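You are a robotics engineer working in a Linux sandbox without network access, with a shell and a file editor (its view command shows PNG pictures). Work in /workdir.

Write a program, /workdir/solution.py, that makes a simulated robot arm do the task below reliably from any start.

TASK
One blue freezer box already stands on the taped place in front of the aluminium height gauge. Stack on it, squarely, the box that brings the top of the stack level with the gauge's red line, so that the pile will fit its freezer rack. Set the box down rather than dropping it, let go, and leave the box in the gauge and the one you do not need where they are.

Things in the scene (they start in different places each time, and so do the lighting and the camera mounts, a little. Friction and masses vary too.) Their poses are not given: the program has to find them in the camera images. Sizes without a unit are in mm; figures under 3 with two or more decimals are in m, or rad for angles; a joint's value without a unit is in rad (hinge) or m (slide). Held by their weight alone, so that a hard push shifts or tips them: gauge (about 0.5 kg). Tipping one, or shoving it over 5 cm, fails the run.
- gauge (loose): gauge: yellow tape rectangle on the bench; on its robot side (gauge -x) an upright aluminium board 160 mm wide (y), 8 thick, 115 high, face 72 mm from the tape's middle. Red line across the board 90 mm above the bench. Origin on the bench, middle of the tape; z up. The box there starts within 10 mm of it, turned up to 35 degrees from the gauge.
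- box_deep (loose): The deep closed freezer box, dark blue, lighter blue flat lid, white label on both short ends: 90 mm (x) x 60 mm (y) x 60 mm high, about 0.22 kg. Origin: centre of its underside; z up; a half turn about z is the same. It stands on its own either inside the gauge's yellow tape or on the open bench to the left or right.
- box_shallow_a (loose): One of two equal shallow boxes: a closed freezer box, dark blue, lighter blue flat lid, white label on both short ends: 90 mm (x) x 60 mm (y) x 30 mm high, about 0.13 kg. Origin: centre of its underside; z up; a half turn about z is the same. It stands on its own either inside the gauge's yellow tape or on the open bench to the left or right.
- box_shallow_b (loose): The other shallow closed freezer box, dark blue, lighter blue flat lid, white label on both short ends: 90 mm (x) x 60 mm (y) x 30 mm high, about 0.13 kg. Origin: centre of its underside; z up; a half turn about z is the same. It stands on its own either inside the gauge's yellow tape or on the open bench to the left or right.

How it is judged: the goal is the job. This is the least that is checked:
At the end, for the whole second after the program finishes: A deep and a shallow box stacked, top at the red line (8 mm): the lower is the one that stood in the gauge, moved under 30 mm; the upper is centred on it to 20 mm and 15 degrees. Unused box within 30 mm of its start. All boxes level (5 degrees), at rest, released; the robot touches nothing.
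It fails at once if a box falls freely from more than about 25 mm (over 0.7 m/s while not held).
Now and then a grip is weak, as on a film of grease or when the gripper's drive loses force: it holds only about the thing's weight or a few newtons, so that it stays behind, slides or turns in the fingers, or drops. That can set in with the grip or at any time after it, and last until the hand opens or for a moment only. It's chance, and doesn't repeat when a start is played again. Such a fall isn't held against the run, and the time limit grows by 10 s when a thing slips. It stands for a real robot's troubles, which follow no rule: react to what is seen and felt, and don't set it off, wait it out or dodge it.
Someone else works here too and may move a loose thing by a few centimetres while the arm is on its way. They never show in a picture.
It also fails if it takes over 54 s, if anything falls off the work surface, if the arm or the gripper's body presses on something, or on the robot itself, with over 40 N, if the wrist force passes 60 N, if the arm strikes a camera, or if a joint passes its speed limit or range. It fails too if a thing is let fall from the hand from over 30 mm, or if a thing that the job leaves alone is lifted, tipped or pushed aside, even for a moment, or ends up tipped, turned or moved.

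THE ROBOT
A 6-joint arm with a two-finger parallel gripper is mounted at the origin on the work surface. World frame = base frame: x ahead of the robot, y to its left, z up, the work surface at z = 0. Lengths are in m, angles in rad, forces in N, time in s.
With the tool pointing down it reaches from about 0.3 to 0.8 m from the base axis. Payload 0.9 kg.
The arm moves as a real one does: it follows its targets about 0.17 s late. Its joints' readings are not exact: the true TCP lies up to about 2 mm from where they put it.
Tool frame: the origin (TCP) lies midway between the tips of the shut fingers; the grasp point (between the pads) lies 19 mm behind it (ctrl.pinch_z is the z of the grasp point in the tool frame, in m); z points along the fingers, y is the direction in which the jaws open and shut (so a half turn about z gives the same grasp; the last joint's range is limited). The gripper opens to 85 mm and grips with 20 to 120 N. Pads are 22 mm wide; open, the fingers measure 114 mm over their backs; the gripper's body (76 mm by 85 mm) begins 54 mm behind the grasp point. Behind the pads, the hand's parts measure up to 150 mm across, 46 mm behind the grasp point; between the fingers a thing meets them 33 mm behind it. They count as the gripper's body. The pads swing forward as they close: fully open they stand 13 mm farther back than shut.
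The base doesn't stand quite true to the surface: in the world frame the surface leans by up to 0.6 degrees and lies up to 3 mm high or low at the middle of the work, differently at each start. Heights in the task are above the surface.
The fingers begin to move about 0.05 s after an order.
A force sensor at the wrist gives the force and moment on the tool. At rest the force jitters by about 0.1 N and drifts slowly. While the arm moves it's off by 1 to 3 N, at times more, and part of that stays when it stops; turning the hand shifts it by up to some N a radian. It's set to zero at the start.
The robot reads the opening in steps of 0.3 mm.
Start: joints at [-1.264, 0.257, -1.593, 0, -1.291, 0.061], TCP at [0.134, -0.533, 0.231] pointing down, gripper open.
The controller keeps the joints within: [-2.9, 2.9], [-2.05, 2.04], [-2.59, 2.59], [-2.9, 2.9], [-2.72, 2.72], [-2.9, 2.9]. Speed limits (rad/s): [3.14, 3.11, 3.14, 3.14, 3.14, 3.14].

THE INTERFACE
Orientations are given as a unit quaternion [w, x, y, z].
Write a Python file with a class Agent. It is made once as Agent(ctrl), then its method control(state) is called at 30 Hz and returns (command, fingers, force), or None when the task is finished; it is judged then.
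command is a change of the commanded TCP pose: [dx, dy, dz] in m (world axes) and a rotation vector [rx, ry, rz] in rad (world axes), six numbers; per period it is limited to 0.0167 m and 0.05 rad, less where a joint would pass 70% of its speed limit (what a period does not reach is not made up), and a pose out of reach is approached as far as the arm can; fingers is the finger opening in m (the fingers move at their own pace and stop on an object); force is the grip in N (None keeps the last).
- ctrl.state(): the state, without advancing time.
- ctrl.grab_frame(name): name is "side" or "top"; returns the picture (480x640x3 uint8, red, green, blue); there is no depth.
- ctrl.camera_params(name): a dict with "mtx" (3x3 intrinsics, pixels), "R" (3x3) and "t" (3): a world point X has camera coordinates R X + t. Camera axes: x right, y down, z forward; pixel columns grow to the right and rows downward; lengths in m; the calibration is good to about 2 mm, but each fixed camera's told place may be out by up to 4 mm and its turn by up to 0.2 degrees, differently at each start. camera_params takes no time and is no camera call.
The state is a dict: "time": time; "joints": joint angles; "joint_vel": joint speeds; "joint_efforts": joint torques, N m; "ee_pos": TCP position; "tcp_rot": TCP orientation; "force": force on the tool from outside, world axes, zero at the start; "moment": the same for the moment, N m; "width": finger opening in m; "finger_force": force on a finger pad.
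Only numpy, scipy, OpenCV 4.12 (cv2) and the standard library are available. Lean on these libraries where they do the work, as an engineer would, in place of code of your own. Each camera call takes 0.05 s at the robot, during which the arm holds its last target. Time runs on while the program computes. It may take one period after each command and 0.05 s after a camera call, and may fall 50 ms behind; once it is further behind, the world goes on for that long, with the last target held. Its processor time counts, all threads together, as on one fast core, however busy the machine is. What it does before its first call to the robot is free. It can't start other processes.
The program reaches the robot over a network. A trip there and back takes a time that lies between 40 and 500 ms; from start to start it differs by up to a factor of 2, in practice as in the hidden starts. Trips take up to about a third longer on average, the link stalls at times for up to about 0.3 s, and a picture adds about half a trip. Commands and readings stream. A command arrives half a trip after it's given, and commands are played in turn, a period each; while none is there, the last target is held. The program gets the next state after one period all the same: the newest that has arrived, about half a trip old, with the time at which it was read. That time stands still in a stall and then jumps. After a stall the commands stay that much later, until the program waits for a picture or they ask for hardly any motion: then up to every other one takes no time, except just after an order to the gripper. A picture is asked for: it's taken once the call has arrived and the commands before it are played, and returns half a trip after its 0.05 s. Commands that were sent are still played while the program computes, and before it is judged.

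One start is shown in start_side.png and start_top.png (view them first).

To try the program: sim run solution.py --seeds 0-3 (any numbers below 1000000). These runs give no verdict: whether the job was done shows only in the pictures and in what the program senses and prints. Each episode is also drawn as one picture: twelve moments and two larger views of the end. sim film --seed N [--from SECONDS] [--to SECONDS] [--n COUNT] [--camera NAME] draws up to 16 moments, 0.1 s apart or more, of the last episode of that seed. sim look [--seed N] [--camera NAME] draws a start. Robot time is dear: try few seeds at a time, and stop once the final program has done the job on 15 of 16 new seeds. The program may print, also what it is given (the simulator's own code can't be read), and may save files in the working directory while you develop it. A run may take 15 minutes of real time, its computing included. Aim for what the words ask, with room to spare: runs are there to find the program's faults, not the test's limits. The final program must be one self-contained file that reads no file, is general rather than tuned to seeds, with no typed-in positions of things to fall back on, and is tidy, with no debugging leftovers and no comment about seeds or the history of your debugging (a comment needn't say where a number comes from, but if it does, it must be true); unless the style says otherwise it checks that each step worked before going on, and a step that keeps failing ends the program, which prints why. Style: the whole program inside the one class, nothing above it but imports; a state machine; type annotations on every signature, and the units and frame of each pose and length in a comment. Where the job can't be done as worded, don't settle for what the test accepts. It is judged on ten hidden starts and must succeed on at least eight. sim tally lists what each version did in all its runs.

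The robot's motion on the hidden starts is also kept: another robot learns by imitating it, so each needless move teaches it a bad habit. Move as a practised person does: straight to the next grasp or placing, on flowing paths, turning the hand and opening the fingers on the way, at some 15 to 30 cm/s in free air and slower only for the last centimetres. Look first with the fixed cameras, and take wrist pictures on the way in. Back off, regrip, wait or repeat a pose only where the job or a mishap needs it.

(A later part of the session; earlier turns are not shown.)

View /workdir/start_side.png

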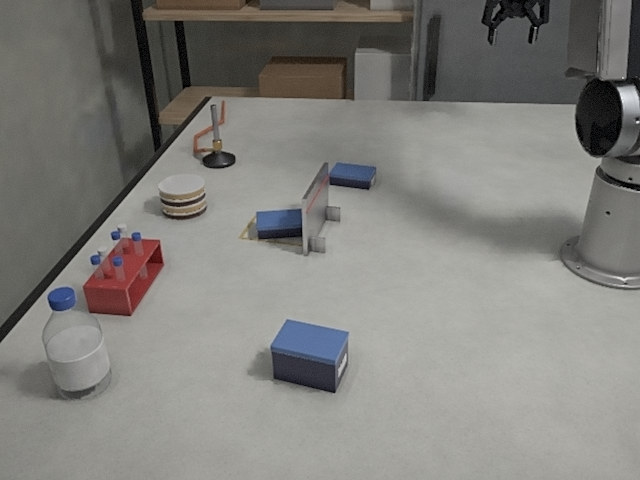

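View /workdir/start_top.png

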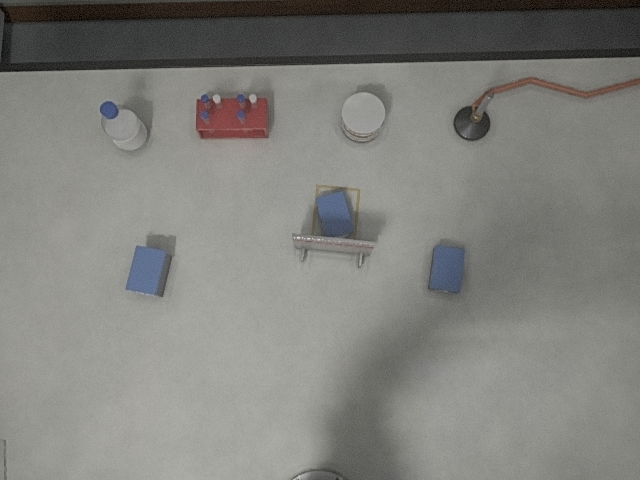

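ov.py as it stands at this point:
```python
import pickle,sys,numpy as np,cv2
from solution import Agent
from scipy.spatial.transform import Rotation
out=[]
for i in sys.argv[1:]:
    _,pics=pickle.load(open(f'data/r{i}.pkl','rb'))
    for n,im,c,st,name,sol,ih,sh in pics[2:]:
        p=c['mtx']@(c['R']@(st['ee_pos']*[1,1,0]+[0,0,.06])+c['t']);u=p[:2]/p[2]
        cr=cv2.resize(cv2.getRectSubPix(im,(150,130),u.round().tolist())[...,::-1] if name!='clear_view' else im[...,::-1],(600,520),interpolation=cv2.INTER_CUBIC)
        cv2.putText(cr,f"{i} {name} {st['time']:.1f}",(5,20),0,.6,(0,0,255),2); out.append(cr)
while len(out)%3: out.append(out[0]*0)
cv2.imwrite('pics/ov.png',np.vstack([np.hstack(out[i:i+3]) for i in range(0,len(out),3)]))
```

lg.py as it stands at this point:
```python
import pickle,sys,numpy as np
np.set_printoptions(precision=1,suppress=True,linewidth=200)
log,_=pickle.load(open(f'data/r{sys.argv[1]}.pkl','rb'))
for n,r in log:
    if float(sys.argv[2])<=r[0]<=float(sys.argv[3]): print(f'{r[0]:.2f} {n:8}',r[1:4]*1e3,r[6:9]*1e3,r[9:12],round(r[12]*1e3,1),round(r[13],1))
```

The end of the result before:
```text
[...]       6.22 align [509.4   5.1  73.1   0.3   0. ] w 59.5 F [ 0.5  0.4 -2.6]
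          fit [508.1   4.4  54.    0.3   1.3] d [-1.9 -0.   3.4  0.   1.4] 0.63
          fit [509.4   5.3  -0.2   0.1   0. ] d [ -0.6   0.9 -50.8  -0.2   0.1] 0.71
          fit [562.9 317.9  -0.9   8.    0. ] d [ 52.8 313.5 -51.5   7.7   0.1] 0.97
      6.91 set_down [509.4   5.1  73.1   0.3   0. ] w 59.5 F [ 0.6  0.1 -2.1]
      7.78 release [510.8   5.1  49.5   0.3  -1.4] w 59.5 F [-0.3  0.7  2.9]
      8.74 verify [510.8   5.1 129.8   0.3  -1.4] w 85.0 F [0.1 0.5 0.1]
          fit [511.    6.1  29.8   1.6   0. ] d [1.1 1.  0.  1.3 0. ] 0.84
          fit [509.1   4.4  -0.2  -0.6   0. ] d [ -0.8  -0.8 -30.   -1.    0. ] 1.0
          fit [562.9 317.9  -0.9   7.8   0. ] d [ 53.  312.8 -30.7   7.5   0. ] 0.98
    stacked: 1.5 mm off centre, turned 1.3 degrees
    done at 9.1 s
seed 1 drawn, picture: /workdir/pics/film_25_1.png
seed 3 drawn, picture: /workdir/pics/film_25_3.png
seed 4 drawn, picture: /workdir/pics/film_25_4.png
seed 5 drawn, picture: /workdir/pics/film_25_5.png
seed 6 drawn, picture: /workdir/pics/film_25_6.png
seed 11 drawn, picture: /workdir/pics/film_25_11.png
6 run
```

```bash
cd /workdir; sim film --seed 6 --from 6.6 --to 8.9 --n 16 --camera side; python3 ov.py 580614291 603014907; python3 lg.py 603014907 6.3 9.2;echo; python3 lg.py 580614291 16.5 18; echo; python3 lg.py 580614291 5 7.6 | awk 'NR%3==0'; ls pics
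```

View /workdir/pics/ov.png

```text
picture: /workdir/pics/part_0_6.png
6.39 carry    [465.7 343.4  26.1] [466.2 343.5  25.6] [-0.5 -0.7  1. ] 59.4 43.7
6.43 carry    [466.  343.3  28. ] [466.2 343.5  25.6] [-0.  -0.  -0.7] 59.7 22.9
6.47 carry    [466.8 342.8  30.5] [466.2 343.4  25.6] [ 0.1 -0.3 -0.3] 59.7 8.9
6.50 carry    [468.3 342.   33.6] [466.1 343.4  25.6] [ 0.2 -0.1  0.1] 60.0 6.0
6.53 carry    [470.6 340.7  36.9] [466.1 343.4  25.6] [ 0.2 -0.   0. ] 60.0 5.5
6.57 carry    [473.7 338.8  40.4] [466.1 343.4  25.6] [0.3 0.1 0. ] 60.0 5.3
6.60 carry    [477.6 336.3  43.8] [466.1 343.4  25.6] [0.3 0.  0. ] 60.0 5.2
6.62 carry    [482.3 333.3  47.2] [466.1 343.4  25.6] [0.3 0.  0.1] 60.0 5.2
6.67 carry    [487.7 329.6  50.6] [466.1 343.4  25.5] [ 0.3  0.  -0. ] 60.0 5.2
6.68 carry    [493.6 325.3  54. ] [466.1 343.4  25.6] [0.2 0.  0. ] 60.0 5.2
6.73 carry    [500.2 320.4  57.2] [466.1 343.4  25.5] [ 0.2 -0.   0. ] 60.0 5.2
6.77 carry    [507.  315.   60.3] [465.9 343.2  25.6] [0.3 0.2 0.1] 60.0 5.2
6.80 carry    [513.7 309.4  63.2] [465.1 342.5  25.7] [-0. -0. -1.] 60.0 5.0
6.83 carry    [520.3 303.6  65.8] [464.2 341.5  26.4] [-0.8 -0.3 -1.9] 60.0 4.9
6.86 carry    [526.8 297.5  68.3] [464.4 340.7  27.6] [-1.1  0.6 -2.1] 60.0 4.7
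6.90 carry    [533.2 291.3  70.6] [466.4 339.5  31. ] [-1.2  0.4 -2. ] 60.0 4.2
6.93 carry    [539.4 284.9  72.7] [469.5 338.3  34.6] [-1.2  0.5 -1.5] 60.0 3.8
6.96 carry    [545.4 278.3  74.8] [472.5 337.1  37.6] [-0.9  0.4 -1.3] 60.0 3.7
7.00 carry    [551.3 271.5  76.7] [478.4 334.3  42.7] [-0.   0.9 -0.2] 60.0 3.9
7.03 carry    [557.  264.6  78.5] [483.6 331.3  46.5] [ 0.5 -0.2 -1.5] 58.9 46.5
7.07 carry    [562.5 257.4  80.3] [489.2 327.5  50. ] [-0.8 -0.4 -1.3] 58.9 46.3
7.10 carry    [567.7 250.1  81.9] [495.1 323.3  53.4] [-1.3 -0.2 -1.8] 58.9 46.3
7.13 carry    [572.8 242.6  83.5] [501.4 318.6  57. ] [-1.4 -0.6 -1.5] 58.9 46.3
7.17 carry    [577.5 234.9  84.9] [507.9 313.6  60.7] [-1.5  0.5 -1.1] 58.9 46.3
7.20 carry    [582.1 227.1  86.3] [514.6 308.4  64.3] [-1.3  0.8 -0.9] 58.9 46.4
7.22 carry    [586.3 219.1  87.6] [519.6 304.2  66.9] [-0.4 -0.4 -0.8] 58.9 46.4
7.26 carry    [590.2 210.9  88.7] [526.2 298.4  69.8] [ 0.1 -1.  -0.7] 58.9 46.4
7.30 carry    [593.9 202.6  89.8] [534.1 290.7  73. ] [-0.3 -0.3 -0.8] 58.9 46.4
7.33 carry    [597.1 194.1  90.8] [540.1 284.2  75.2] [-0.8  0.  -0.9] 58.9 46.4
7.37 carry    [600.1 185.5  91.7] [546.1 277.6  77.2] [ 0.4  0.  -1.1] 58.9 46.4
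7.40 carry    [602.7 176.7  92.5] [551.8 270.7  79.1] [ 0.3 -1.9 -0.9] 58.9 46.4
7.43 carry    [604.8 167.9  93.1] [557.4 263.7  80.8] [ 0.1 -0.6 -0.9] 58.9 46.4
7.47 carry    [606.6 158.9  93.6] [562.8 256.5  82.5] [ 0.8 -0.9 -1.4] 58.9 46.4
7.50 carry    [607.9 149.9  94. ] [567.9 249.1  84.1] [ 1.3 -0.4 -1.2] 58.9 46.4
7.52 carry    [608.8 140.8  94.2] [570.4 245.3  84.9] [-0.1  0.1 -1.2] 58.9 46.4
7.55 carry    [609.3 131.6  94.2] [575.3 237.7  86.3] [-1.1 -0.5 -1. ] 58.9 46.4
7.59 carry    [609.2 122.4  94.1] [580.9 227.9  88. ] [ 0.3 -0.8 -1.7] 58.9 46.4
7.64 carry    [608.6 113.3  93.8] [587.1 215.8  89.9] [ 0.2 -0.5 -1.6] 58.9 46.4
7.67 carry    [607.5 104.1  93.2] [590.  209.7  90.7] [-0.9 -0.2 -1.7] 58.9 46.4
7.70 carry    [605.9  95.1  92.3] [593.5 201.3  91.8] [ 0.2 -0.9 -1.4] 58.9 46.4
7.73 carry    [603.8  86.2  91.2] [596.7 192.8  92.5] [ 0.7  0.1 -1.7] 58.9 46.4
7.77 carry    [601.1  77.6  89.8] [599.5 184.1  92.9] [ 0.8  0.2 -1.1] 58.9 46.4
7.80 carry    [598.2  69.7  88.1] [601.8 175.3  93. ] [ 0.1 -0.3 -1. ] 58.9 46.4
7.83 carry    [595.   62.8  86.3] [604.  166.5  93. ] [-0.7 -0.5 -2.2] 58.9 46.4
7.86 carry    [591.9  56.8  84.3] [605.8 160.   93.2] [ 0.5 -0.5 -2. ] 58.9 46.4
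7.90 carry    [588.8  51.8  82.3] [608.  148.8  93.7] [ 1.9  0.2 -1.5] 58.9 46.4
7.93 carry    [586.   47.5  80.4] [608.8 139.7  93.9] [ 1.6 -0.7 -1.8] 58.9 46.4
7.96 carry    [583.4  44.   78.5] [608.7 132.7  93.8] [ 0.4 -0.4 -1.6] 58.9 46.4
8.00 carry    [581.1  41.3  76.8] [608.3 121.3  93.6] [ 0.8 -0.2 -2.1] 58.9 46.4
8.03 carry    [579.3  39.2  75.4] [607.7 112.6  93.2] [ 0.8  0.4 -1.9] 58.9 46.4
8.07 carry    [577.8  37.7  74.2] [606.8 103.9  92.6] [ 1.2 -0.6 -1.3] 58.9 46.4
8.10 carry    [577.1  37.   73.6] [605.3  95.5  91.8] [ 0.3 -0.7 -1.4] 58.9 46.4
8.13 carry    [576.5  36.4  73.2] [603.3  87.2  90.7] [ 0.8 -0.7 -1.3] 58.9 46.4
8.16 carry    [576.2  36.1  72.9] [601.6  81.3  89.8] [ 0.3 -1.3 -1.4] 58.9 46.4
8.19 align    [576.2  36.1  72.9] [599.1  73.9  88.4] [ 0.6 -0.8 -1.8] 58.9 46.4
8.23 align    [576.2  36.1  72.9] [595.7  65.5  86.4] [ 0.4 -0.5 -1.9] 58.9 46.4
8.27 align    [576.2  36.1  72.9] [592.9  59.6  84.8] [ 0.3 -0.5 -2. ] 58.9 46.4
8.30 align    [576.2  36.1  72.9] [590.1  54.4  83.1] [-0.1 -0.6 -1.1] 58.9 46.4
8.33 align    [576.2  36.1  72.9] [587.5  50.1  81.4] [-0.2 -0.7 -1.4] 58.9 46.4
8.37 align    [576.2  36.1  72.9] [585.2  46.4  79.8] [ 0.  -1.1 -1.7] 58.9 46.4
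8.40 align    [576.2  36.1  72.9] [583.1  43.5  78.3] [-0.5 -0.9 -2.4] 58.9 46.4
8.43 align    [576.2  36.1  72.9] [581.7  41.8  77.3] [-0.2 -1.1 -2.6] 58.9 46.4
8.47 align    [576.2  36.1  72.9] [579.9  39.6  76. ] [-0.2 -0.7 -1.7] 58.9 46.4
8.51 align    [576.2  36.1  72.9] [578.6  38.2  75.1] [-0.6 -0.7 -1.8] 58.9 46.4
8.53 align    [576.2  36.1  72.9] [578.1  37.7  74.7] [-0.4 -0.6 -1.7] 58.9 46.4
8.57 set_down [576.3  36.1  72.9] [577.6  37.2  74.4] [ 0.  -0.3 -1.8] 58.9 46.4
8.96 set_down [576.4  36.1  72.9] [576.4  36.   73.5] [-0.3 -0.4 -1.4] 58.9 46.4
8.99 set_down [576.5  36.1  72.9] [576.4  36.   73.5] [-0.3 -0.6 -1.4] 58.9 46.4
9.01 set_down [576.6  36.1  72.9] [576.4  36.   73.5] [-0.2 -0.4 -1.6] 58.9 46.4
9.06 set_down [576.7  36.   72.9] [576.3  35.9  73.5] [-0.2 -0.4 -1.5] 58.9 46.4
9.09 set_down [576.8  36.   72.9] [576.3  35.9  73.5] [-0.3 -0.4 -1.5] 58.9 46.4
9.11 set_down [576.9  36.   73. ] [576.3  35.9  73.5] [-0.2 -0.2 -1.4] 58.9 46.4
9.16 set_down [577.  36.  73.] [576.3  35.9  73.5] [-0.3 -0.3 -1.4] 58.9 46.4
9.19 set_down [577.1  36.   73. ] [576.3  35.8  73.4] [-0.2 -0.4 -1.4] 58.9 46.4

16.71 carry    [ 507.5 -291.9    4.8] [ 507.8 -292.3    4. ] [0.8 0.5 1.9] 59.2 44.7
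16.73 carry    [ 507.5 -291.8    6.5] [ 507.8 -292.3    3.9] [ 0.5  0.  -1. ] 59.7 22.0
16.77 carry    [ 507.6 -291.6    9.2] [ 507.7 -292.2    3.8] [0.9 0.1 0.5] 59.7 12.4
16.81 carry    [ 507.7 -291.1   12.6] [ 507.7 -292.2    3.8] [ 0.9 -0.1  0.6] 59.7 10.6
16.84 carry    [ 508.  -290.2   16.8] [ 507.7 -292.2    3.8] [0.9 0.  0.7] 59.7 10.3
16.88 carry    [ 508.4 -288.7   21.6] [ 507.7 -292.2    3.8] [1.1 0.1 0.9] 59.7 10.2
16.91 carry    [ 509.1 -286.5   26.8] [ 507.7 -292.2    3.8] [0.9 0.  1.1] 59.7 10.2
16.94 carry    [ 510.  -283.4   32.4] [ 507.7 -292.2    3.8] [0.9 0.  1. ] 59.7 10.2
16.98 carry    [ 511.2 -279.5   38. ] [ 507.7 -292.2    3.8] [ 1.  -0.1  0.9] 59.7 10.2
17.01 carry    [ 512.6 -274.7   43.6] [ 507.7 -292.2    3.8] [0.9 0.  1.1] 59.7 10.2
17.02 carry    [ 514.3 -268.9   49.2] [ 507.7 -292.2    3.8] [ 0.9 -0.   0.8] 59.7 10.2
17.07 carry    [ 516.3 -262.3   54.5] [ 507.7 -292.2    3.8] [ 1.3 -0.3  0.7] 59.7 10.1
17.11 carry    [ 518.4 -255.3   59.4] [ 507.3 -292.     3.9] [ 0.9 -0.6 -1.5] 59.7 10.0
17.14 carry    [ 520.6 -248.1   63.7] [ 506.5 -291.6    4.7] [ 0.8 -0.3 -1.6] 59.7 9.7
17.18 carry    [ 522.8 -240.7   67.7] [ 505.8 -291.2    6.5] [ 0.5 -0.2 -1.7] 59.7 9.2
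17.21 carry    [ 525.  -233.2   71.3] [ 505.3 -290.9    9.3] [ 0.6 -0.7 -1. ] 59.7 8.4
17.24 carry    [ 527.3 -225.6   74.7] [ 505.2 -290.3   13.1] [ 0.8 -1.3 -1.3] 59.7 7.3
17.26 carry    [ 529.6 -217.9   77.8] [ 505.3 -289.8   15.4] [ 0.5 -1.5 -1.1] 59.7 6.7
17.29 carry    [ 531.9 -210.1   80.6] [ 505.9 -288.2   20.3] [-0.2 -1.5 -0.5] 59.7 5.3
17.34 carry    [ 534.3 -202.3   83.2] [ 507.6 -284.4   28.7] [ 0.7 -0.8 -0.1] 59.2 7.5
17.38 carry    [ 536.6 -194.4   85.7] [ 509.3 -280.9   34.5] [ 0.7 -1.1  0.7] 54.8 0.0
17.41 carry    [ 538.2 -189.1   87.2] [ 511.3 -276.7   40.4] [ 0.4 -1.5  0.3] 49.6 0.0
17.43 carry    [ 539.  -186.5   87.9] [ 513.  -273.    44.8] [ 0.1 -1.2 -0.1] 45.8 0.0
17.47 carry    [ 539.  -186.5   87.9] [ 515.4 -267.7   50.4] [ 1.3 -1.7 -0.3] 40.6 0.0
17.51 recover  [ 539.  -186.5   87.9] [ 518.4 -260.1   56.9] [0.8 0.  0.7] 34.2 0.0
17.53 recover  [ 539.  -186.5   87.9] [ 520.1 -255.1   60.5] [0.1 0.5 0.8] 30.2 0.0
17.57 recover  [ 539.  -186.5   87.9] [ 522.9 -246.4   65.9] [1.3 0.2 0.7] 23.5 0.0
17.61 recover  [ 539.  -186.5   87.9] [ 525.1 -239.2   69.7] [ 1.1 -0.7  0.4] 18.3 0.0
17.63 recover  [ 539.  -186.5   87.9] [ 526.8 -233.6   72.5] [ 0.5 -1.6  0.1] 14.2 0.0
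17.68 recover  [ 539.  -186.5   87.9] [ 529.7 -224.1   76.6] [ 1.7 -0.2  0.6] 7.5 0.0
17.70 recover  [ 539.  -186.5   87.9] [ 531.4 -218.4   78.9] [1.3 0.4 0.4] 3.5 0.0
17.72 recover  [ 539.  -186.5   87.9] [ 532.5 -214.7   80.3] [1.8 0.7 0.3] 1.2 0.0
17.75 recover  [ 539.  -186.5   87.9] [ 534.7 -207.8   82.9] [2.2 0.5 1. ] 0.0 0.0
17.79 recover  [ 539.  -186.5   87.9] [ 536.9 -200.6   85.5] [1.4 1.2 1. ] 0.6 0.0
17.82 recover  [ 539.  -186.5   87.9] [ 537.9 -197.3   86.6] [0.7 0.3 1. ] 3.5 0.0
17.88 recover  [ 539.  -186.5   87.9] [ 539.3 -192.1   88.3] [0.5 0.5 0.1] 12.2 0.0
17.91 recover  [ 539.  -186.5   87.9] [ 539.6 -190.5   88.6] [0.7 0.9 0.1] 17.1 0.0
17.94 recover  [ 539.  -186.5   87.9] [ 539.6 -189.5   88.7] [0.8 0.3 0.1] 22.0 0.0
17.98 recover  [ 539.  -186.5   87.9] [ 539.4 -188.8   88.6] [0.7 0.  0. ] 27.0 0.0
18.00 recover  [ 539.  -186.5   87.9] [ 539.3 -188.5   88.5] [ 0.7  0.1 -0.1] 30.7 0.0

5.12 carry    [ 507.1 -289.6    9.2] [ 507.2 -290.3    4. ] [-1.3  0.  17.5] 59.2 44.8
5.22 carry    [ 507.9 -286.7   21.6] [ 507.2 -290.3    4. ] [-1.2 -0.  17.5] 59.2 44.8
5.33 carry    [ 510.7 -277.5   38.1] [ 507.2 -290.3    4. ] [-1.3  0.  17.5] 59.2 44.8
5.43 carry    [ 515.8 -260.1   54.8] [ 507.2 -290.3    4.1] [ 0.1 -1.   9.8] 59.2 44.0
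5.53 carry    [ 522.4 -238.2   68.1] [ 506.1 -289.     6.5] [ 0.7 -0.4 -2.9] 59.2 43.2
5.63 carry    [ 529.3 -214.9   78.3] [ 506.3 -285.4   17.4] [ 0.8 -0.4 -1.9] 59.2 43.2
5.72 carry    [ 536.4 -191.    86.2] [ 509.5 -278.1   32.9] [ 0.7 -1.5 -0.6] 59.2 43.2
5.83 carry    [ 543.7 -166.7   92.5] [ 516.5 -262.4   51.7] [ 0.4 -1.7 -0.9] 59.2 43.2
5.93 carry    [ 551.  -142.2   97.5] [ 523.1 -242.3   65.8] [ 0.4 -1.  -1.7] 59.2 43.2
6.03 carry    [ 558.3 -117.5  101.3] [ 529.9 -219.6   76.6] [ 0.8 -1.2 -1.5] 59.2 43.2
6.12 carry    [565.7 -92.6 103.7] [ 536.3 -197.9   84.5] [ 0.2 -0.7 -1.9] 59.2 43.2
6.22 carry    [573.2 -67.7 104.6] [ 542.8 -173.5   90.9] [ 1.5  0.2 -1.1] 59.2 43.2
6.33 carry    [580.6 -42.6 103.2] [ 548.6 -146.5   95.2] [-0.9  0.  -1.7] 59.2 43.2
6.43 carry    [586.8 -21.8  98.8] [ 555.5 -121.9   98.9] [-0.3 -0.4 -2.4] 59.2 43.2
6.53 carry    [591.   -7.9  92.1] [563.2 -97.2 102.6] [ 1.4 -0.1 -2.1] 59.2 43.2
6.63 carry    [592.9  -1.4  85.6] [571.4 -72.3 106.1] [ 0.7 -0.2 -1. ] 59.2 43.2
6.72 carry    [593.3   0.   83.5] [578.3 -49.9 105.8] [-0.2  1.2 -1.1] 59.2 43.2
6.83 align    [593.3   0.   83.5] [583.9 -26.9 101.6] [ 1.2  0.7 -1.4] 59.2 43.2
6.93 align    [593.3   0.   83.5] [587.5 -11.9  95.5] [ 1.7  1.5 -0.7] 59.2 43.2
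7.03 align    [593.3   0.   83.5] [590.   -3.8  89.5] [ 0.7  0.4 -1.6] 59.2 43.2
7.12 align    [593.3   0.   83.5] [591.4  -1.2  86.2] [ 0.7 -0.2 -2. ] 59.2 43.2
film_19_0.png
film_19_1.png
film_19_2.png
film_25_1.png
film_25_11.png
film_25_3.png
film_25_4.png
film_25_5.png
film_25_6.png
look_1.png
look_2.png
look_3.png
m_side.png
m_top.png
ov.png
part_0_6.png
z.png
```

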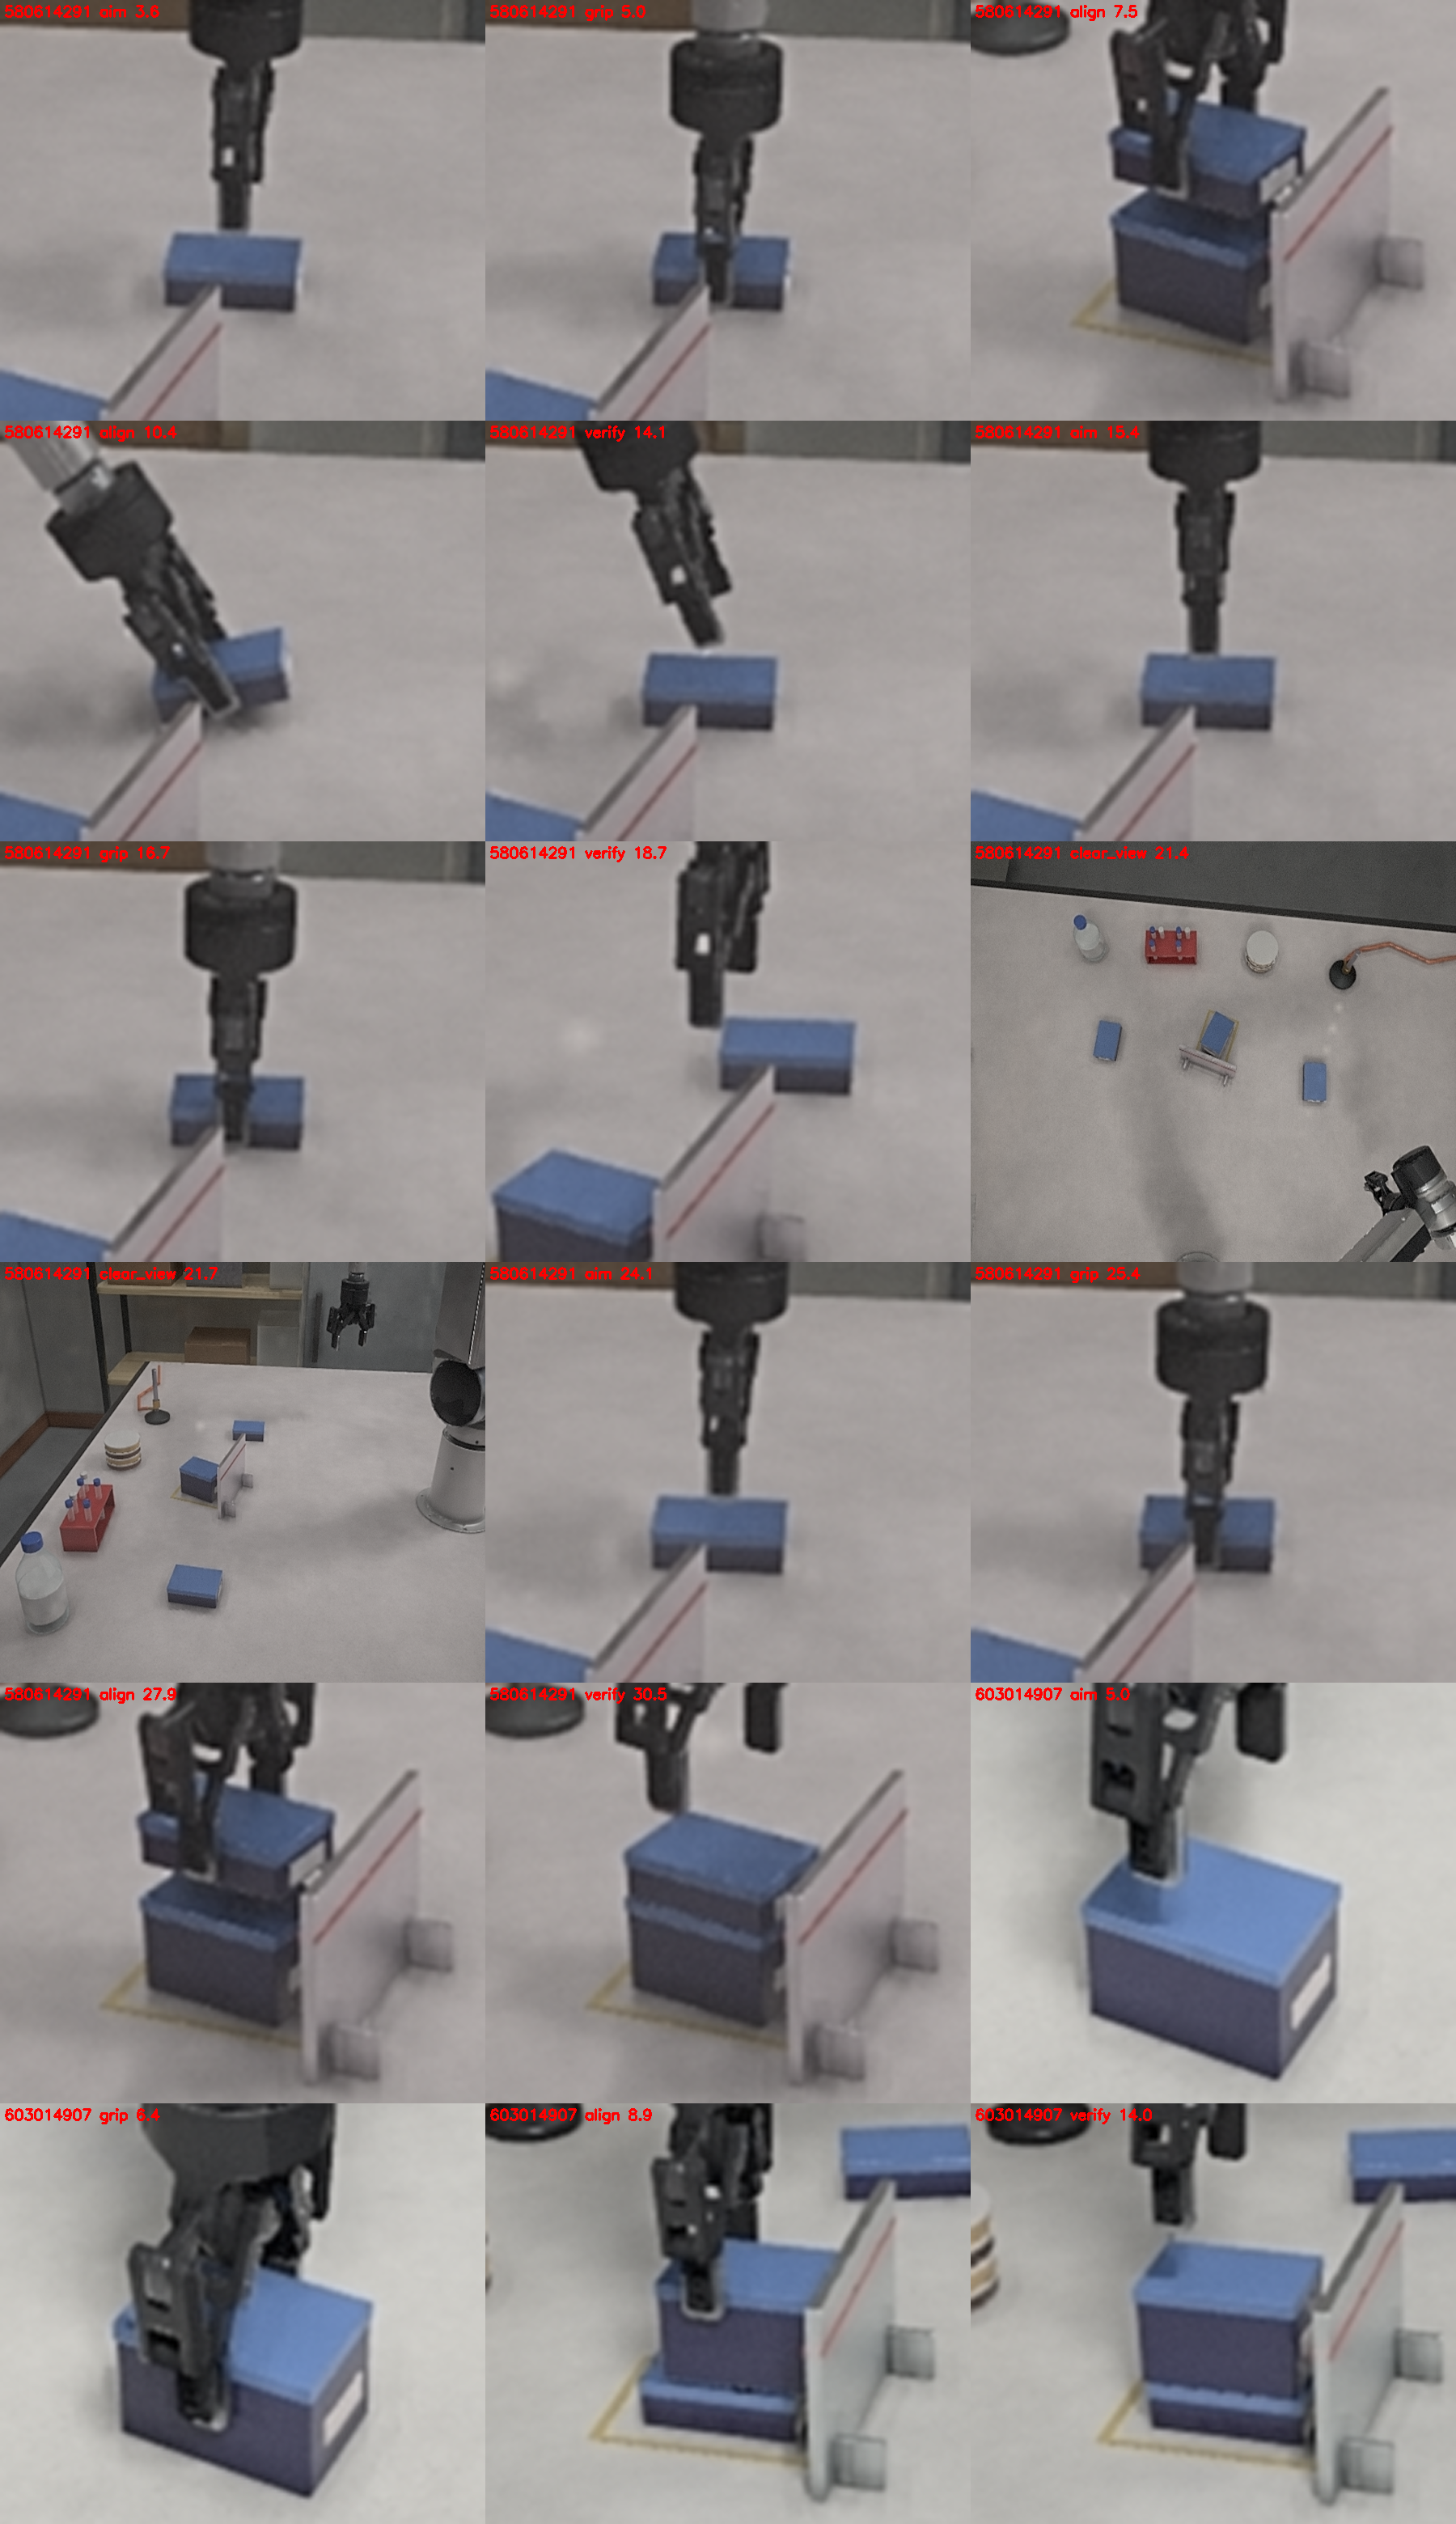

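View /workdir/pics/part_0_6.png

```bash
cd /workdir; sed -n 95,345p solution.py; ls data
```

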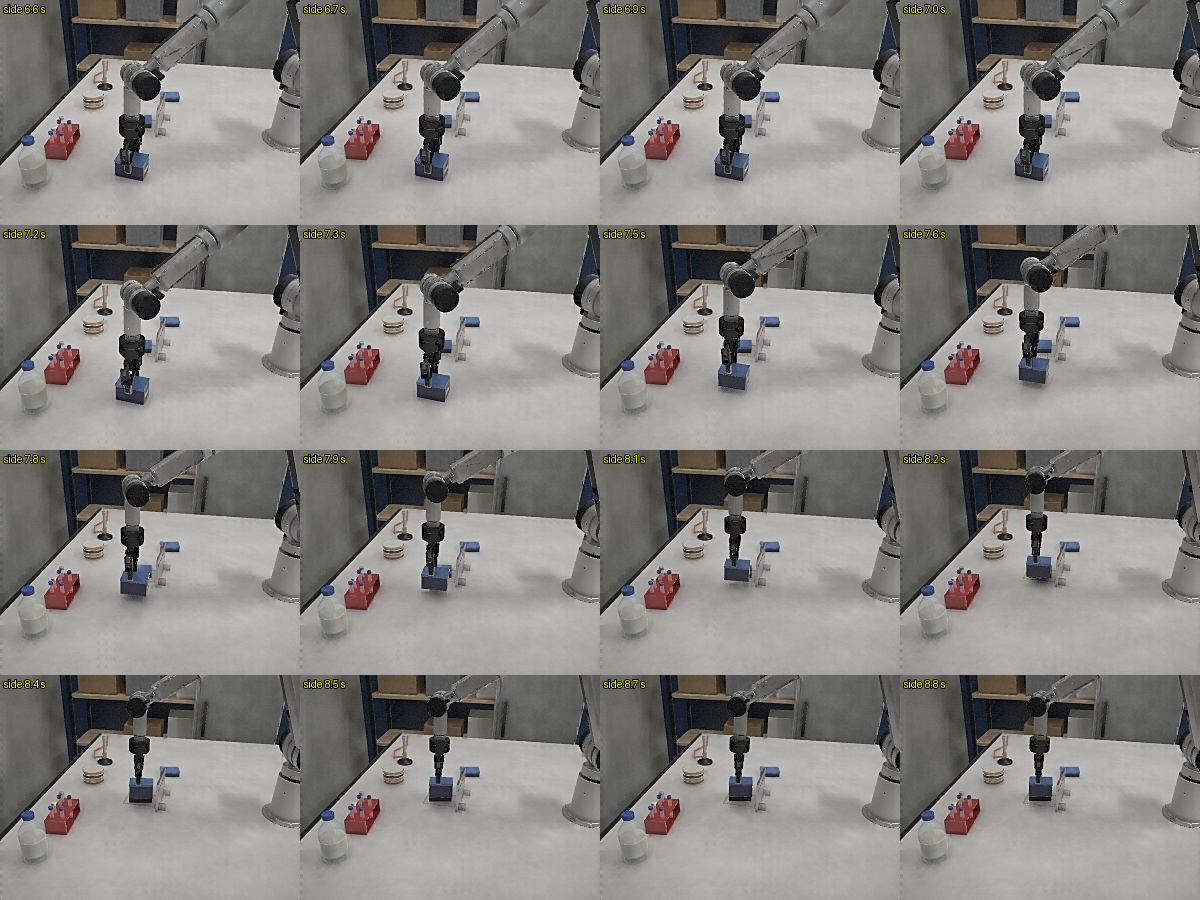

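```text
        before = self.target.copy()
        try:
            next(self.steps)
        except StopIteration:
            return None
        turn = Rotation.from_matrix(self._axes(self.target) @ self._axes(before).T)
        return np.r_[(self.target - before)[:3], turn.as_rotvec()], self.fingers, self.GRIP_FORCE

    def _run(self) -> Generator[None, None, None]:
        states = {"survey": self._survey, "reach": self._reach, "aim": self._aim,
                  "grip": self._grip, "carry": self._carry, "align": self._align,
                  "set_down": self._set_down, "release": self._release, "verify": self._verify,
                  "recover": self._recover, "clear_view": self._clear_view}
        name = "survey"
        while name not in ("done", "failed"):
            name = yield from states[name]()
        print(f"{name} at {self.state['time']:.1f} s")

    def _retry(self, why: str, name: str) -> str:
        """Reports a setback and goes on to the named state, unless it keeps happening."""
        self.setbacks[why] = self.setbacks.get(why, 0) + 1
        if self.setbacks[why] >= self.TRIES:
            return self._give_up(f"{why}, {self.TRIES} times")
        print(f"{self.state['time']:.1f} s: {why}")
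        return name

    @staticmethod
    def _give_up(why: str) -> str:
        print(f"giving up: {why}")
        return "failed"

    # ------------------------------------------------------------------ states

    def _survey(self) -> Generator[None, None, str]:
        """Finds the gauge and the boxes, and chooses the box that completes the pile."""
        top, side = self._look("top"), self._look("side")
        yield
        lids = self._find_lids(top)
        gauge = self._find_gauge(top, lids, 0.02, 0.8) if len(lids) == 3 else None
        if gauge is None:
            return self._retry("cannot see the gauge and three boxes", "survey")
        self.gauge = [self.Solid(gauge, *np.array(part)) for part in (self.BOARD, self.FEET)]
        sightings = [self._measure_box(top, side, lid) for lid in lids]
        if sorted(seen[0].high[2] for seen in sightings) != [self.SHALLOW, self.SHALLOW, self.DEEP]:
            return self._retry("cannot tell the deep box from the shallow ones", "survey")
        boxes = self._reconcile([top, side], sightings)
        self.lower, *loose = sorted(boxes, key=lambda box: self._offset(box.pose, gauge)[0])
        self.box, self.spare = sorted(loose, key=lambda box: (
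            box.high[2] == self.lower.high[2], self._offset(box.pose, self.target)[0]))
        return "reach"

    def _reach(self) -> Generator[None, None, str]:
        """Brings the open hand just above the box."""
        hover = self._grasp_pose()
        hover[2] = self.box.pose[2] + self.box.high[2] + self.PICK_HOVER
        path = self._plan(hover, holding=False)
        if path is None:
            return self._give_up("no clear way to the box")
        if not (yield from self._follow(path, self.FAST, self._bumped)):
            return self._retry("bumped into something on the way to the box", "recover")
        return "aim"

    def _aim(self) -> Generator[None, None, str]:
        """Checks that the box is still there, and lowers the fingers around it."""
        seen = self._find_box([self._look("side")])
        if seen is None:
            return self._retry("the box is not under the hand", "clear_view")
        shift, turn = self._offset(seen.pose, self.box.pose)
        if shift > 0.004 or turn > np.radians(5):
            self.box = seen
        if shift > 0.008 or turn > np.radians(10):
            return self._retry("the box has been moved", "reach")
        grasp = self._grasp_pose()
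        room = [width for width in self.OPENINGS if self._clearance(
            grasp[None], self._skin(self._hand(np.zeros(5), width)), self._scenery()).min() > 0.002]
        if not room:
            return self._give_up("no room for the fingers beside the box")
        self.fingers = room[0]
        self.free_force = np.array(self.state["force"])
        if not (yield from self._follow(self._descent(grasp), self.NEAR, self._bumped)):
            return self._retry("the fingers met something on the way down", "recover")
        return "grip"

    def _grip(self) -> Generator[None, None, str]:
        """Closes the fingers, checks that they stop on the box, and sees how it sits in them."""
        self.fingers = 0.0
        for _ in range(round(self.CLOSING_TIME / self.PERIOD)):
            yield
        side = self._look("side")
        yield from self._wait(lambda: self.state["width"] < self.WIDTH + 0.002, 0.6)
        if abs(self.state["width"] - self.WIDTH) > 0.005:
            return self._retry("the fingers did not close on the box", "recover")
        self.in_hand = (self.box.pose[2] - self.state["ee_pos"][2]) * self.UP
        self._update_scenery(side, self.box)
        self._register_grip(side)
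        self.goal = self._stack_pose()
        return "carry"

    def _carry(self) -> Generator[None, None, str]:
        """Lifts the box and takes it, clear of the board, to just above its goal."""
        path = self._plan(self._placing_pose() + self.PLACE_HOVER * self.UP, holding=True)
        if path is None:
            return self._give_up("no clear way for the box")
        airborne = self.state["ee_pos"][2] + 0.003  # TCP, world z, m

        def stop() -> bool:
            return self._lost() or (self.state["ee_pos"][2] > airborne and self._bumped())

        if (yield from self._follow(path, self.FAST, stop)):
            return "align"
        if self._lost():
            return self._retry("the box slipped out of the fingers", "recover")
        yield from self._rise(0.03)
        return self._retry("the box bumped into something", "carry")

    def _align(self) -> Generator[None, None, str]:
        """Checks how the box sits in the fingers, and that the lower box is still in place."""
        yield from self._wait(lambda: self._lag() < 0.003 or self._lost(), 0.6)
        side = self._look("side")
        if self._lost():
            return self._retry("the box slipped out of the fingers", "recover")
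        self._update_in_hand(side)
        if self.goal is self.box.pose:
            return "set_down"
        if abs(self.in_hand[4]) > np.radians(18):
            self.goal = self.box.pose
            return self._retry("the box has turned in the fingers and needs a new grip", "carry")
        self._update_scenery(side, self._held(self._hand_pose()))
        shift, _ = self._offset(self.goal, self.lower.pose)
        self.goal = self._stack_pose()
        if shift > 0.012:
            return self._retry("the box in the gauge has been moved", "carry")
        return "set_down"

    def _set_down(self) -> Generator[None, None, str]:
        """Lowers the box until the wrist feels it land."""
        place = self._placing_pose()
        hanging = self.state["force"][2]

        close = place + 0.004 * self.UP  # the world hand pose from which it creeps

        def stop() -> bool:
            early = self.state["ee_pos"][2] > close[2] + 0.003
            push = self.state["force"][2] - hanging
            return push > self.TOUCH_FORCE * (2 if early else 1) or self._lost()

        path = np.vstack([self._descent(close)[:-1], np.linspace(close, place - 0.009 * self.UP, 40)])
        speed = np.where(path[:, 2] > close[2], self.NEAR, self.TOUCH)
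        yield from self._follow(path, speed, stop)
        yield from self._wait(stop, 0.4)
        if self._lost():
            return self._retry("the box slipped out of the fingers", "recover")
        if not stop():
            return self._retry("went all the way down without feeling the box land", "release")
        return "release"

    def _release(self) -> Generator[None, None, str]:
        """Takes the pressure off, lets go and lifts the hand clear."""
        self.target[2] = max(self.target[2], self.state["ee_pos"][2])
        self.fingers = self.OPENINGS[0]
        self.box = self.box.at(self.goal)
        if not (yield from self._wait(lambda: self.state["width"] > self.WIDTH + 0.008, 1.5)):
            return self._retry("the fingers did not open", "release")
        yield from self._rise(self.goal[2] + self.box.high[2] + 0.04 - self.target[2])
        return "verify"

    def _verify(self) -> Generator[None, None, str]:
        """Looks where the box has come to rest."""
        side = self._look("side")
        seen = self._find_box([side])
        yield
        if seen is None:
            return self._retry("cannot make out the box from the side", "clear_view")
        self._update_scenery(side, seen)
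        return self._judge(seen)

    def _recover(self) -> Generator[None, None, str]:
        """Opens the empty hand and raises it above the box."""
        self.fingers = self.OPENINGS[0]
        beside_pile = self._offset(self.target, self.lower.pose)[0] < self.LENGTH
        floor = self._stack_pose()[2] if beside_pile else self.lower.pose[2]  # world z, m
        self.box = self.box.at(np.r_[self.target[:2], self.box.pose[2], self.target[3], 0.0])
        yield from self._rise(max(floor + self.box.high[2] + self.PICK_HOVER - self.target[2], 0.0))
        yield from self._wait(lambda: self.state["width"] > self.OPENINGS[1], 1.0)
        return "verify"

    def _clear_view(self) -> Generator[None, None, str]:
        """Swings the arm out from under the top camera and looks for the box with both cameras."""
        bearing = np.arctan2(self.box.pose[1], self.box.pose[0]) - 0.7  # about world z, rad
        aside = np.array([0.45 * np.cos(bearing), 0.45 * np.sin(bearing), 0.20, bearing, 0.0])
        path = self._plan(aside, holding=False)
        if path is None:
            return self._give_up("no clear way out of the cameras' view")
        if not (yield from self._follow(path, self.FAST, self._bumped)):
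            return self._give_up("bumped into something while clearing the view")
        views = [self._look("top"), self._look("side")]
        for lid in self._find_lids(views[0]):
            if min(self._offset(lid, box.pose)[0] for box in (self.lower, self.spare)) > self.WIDTH:
                self.box = self.box.at(lid)
        seen = self._find_box(views)
        if seen is None:
            return self._retry("cannot find the box standing level with its lid up", "clear_view")
        return self._judge(seen)

    def _judge(self, seen: Solid) -> str:
        """The state that follows from where the released box was seen."""
        self.box = seen
        shift, turn = self._offset(seen.pose, self.lower.pose)
        if seen.pose[2] < self._stack_pose()[2] - 0.01:
            return "reach"
        print(f"stacked: {1000 * shift:.1f} mm off centre, turned {np.degrees(turn):.1f} degrees")
        if shift > self.SQUARE[0] or turn > self.SQUARE[1]:
            return self._retry("the stack is not square", "reach")
        return "done"

    # ------------------------------------------------------------------ senses

    def _hand_pose(self) -> np.ndarray:
        """The measured hand pose, world frame."""
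        ahead = Rotation.from_quat(np.roll(self.state["tcp_rot"], -1)).as_matrix()[:, 0]
        return np.r_[self.state["ee_pos"], np.arctan2(ahead[1], ahead[0]), -np.arcsin(ahead[2])]

    def _lag(self) -> float:
        """How far the TCP is from its target, m."""
        return float(np.linalg.norm(self.state["ee_pos"] - self.target[:3]))

    def _lost(self) -> bool:
        """Whether the fingers have closed further than the box would let them."""
        return self.state["width"] < self.WIDTH - 0.007

    def _bumped(self) -> bool:
        """Whether the wrist feels more than a box's weight and the motion explain."""
        return np.linalg.norm(self.state["force"] - self.free_force) > self.BUMP_FORCE

    # ------------------------------------------------------------------ motion

    def _wait(self, ready: Callable[[], bool], limit: float) -> Generator[None, None, bool]:
        """Holds still until ready(), for at most limit, s; tells whether it came true."""
        end = self.state["time"] + limit
        while not ready() and self.state["time"] < end:
            yield
        return ready()

    def _follow(self, path: np.ndarray, speed: float | np.ndarray,
                stop: Callable[[], bool]) -> Generator[None, None, bool]:
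        """Moves along world hand poses at up to speed, m/s; False if stop() cut that short."""
        steps = np.diff(path, axis=0) * np.r_[1, 1, 1, [self.FAST / self.TURN_RATE] * 2]
        lengths = np.linalg.norm(steps, axis=1) + 1e-9  # m, with turning counted as travel
        along = np.r_[0, np.cumsum(lengths)]
        bend = np.linalg.norm(np.diff(steps / lengths[:, None], axis=0), axis=1) / lengths[1:]
        squared = np.minimum(np.square(speed), np.r_[0, self.ACCELERATION / (bend + 1e-9), 0])
r003700106.pkl
r004554826.pkl
r005335787.pkl
r373191424.pkl
r572685235.pkl
r580614291.pkl
r591184948.pkl
r603014907.pkl
s1799187350854212387.pkl
s1799187350867126696.pkl
s1799187364894330159.pkl
s1799187364909338430.pkl
s1799187365004818698.pkl
s1799187365302439291.pkl
s1799187367823093684.pkl
s1799187367851763964.pkl
s1799187367928504629.pkl
s1799187368229971875.pkl
s1799187370589836843.pkl
s1799187370591525234.pkl
s1799187370608844476.pkl
s1799187371141704827.pkl
s1799187372814281364.pkl
s1799187372820749168.pkl
```

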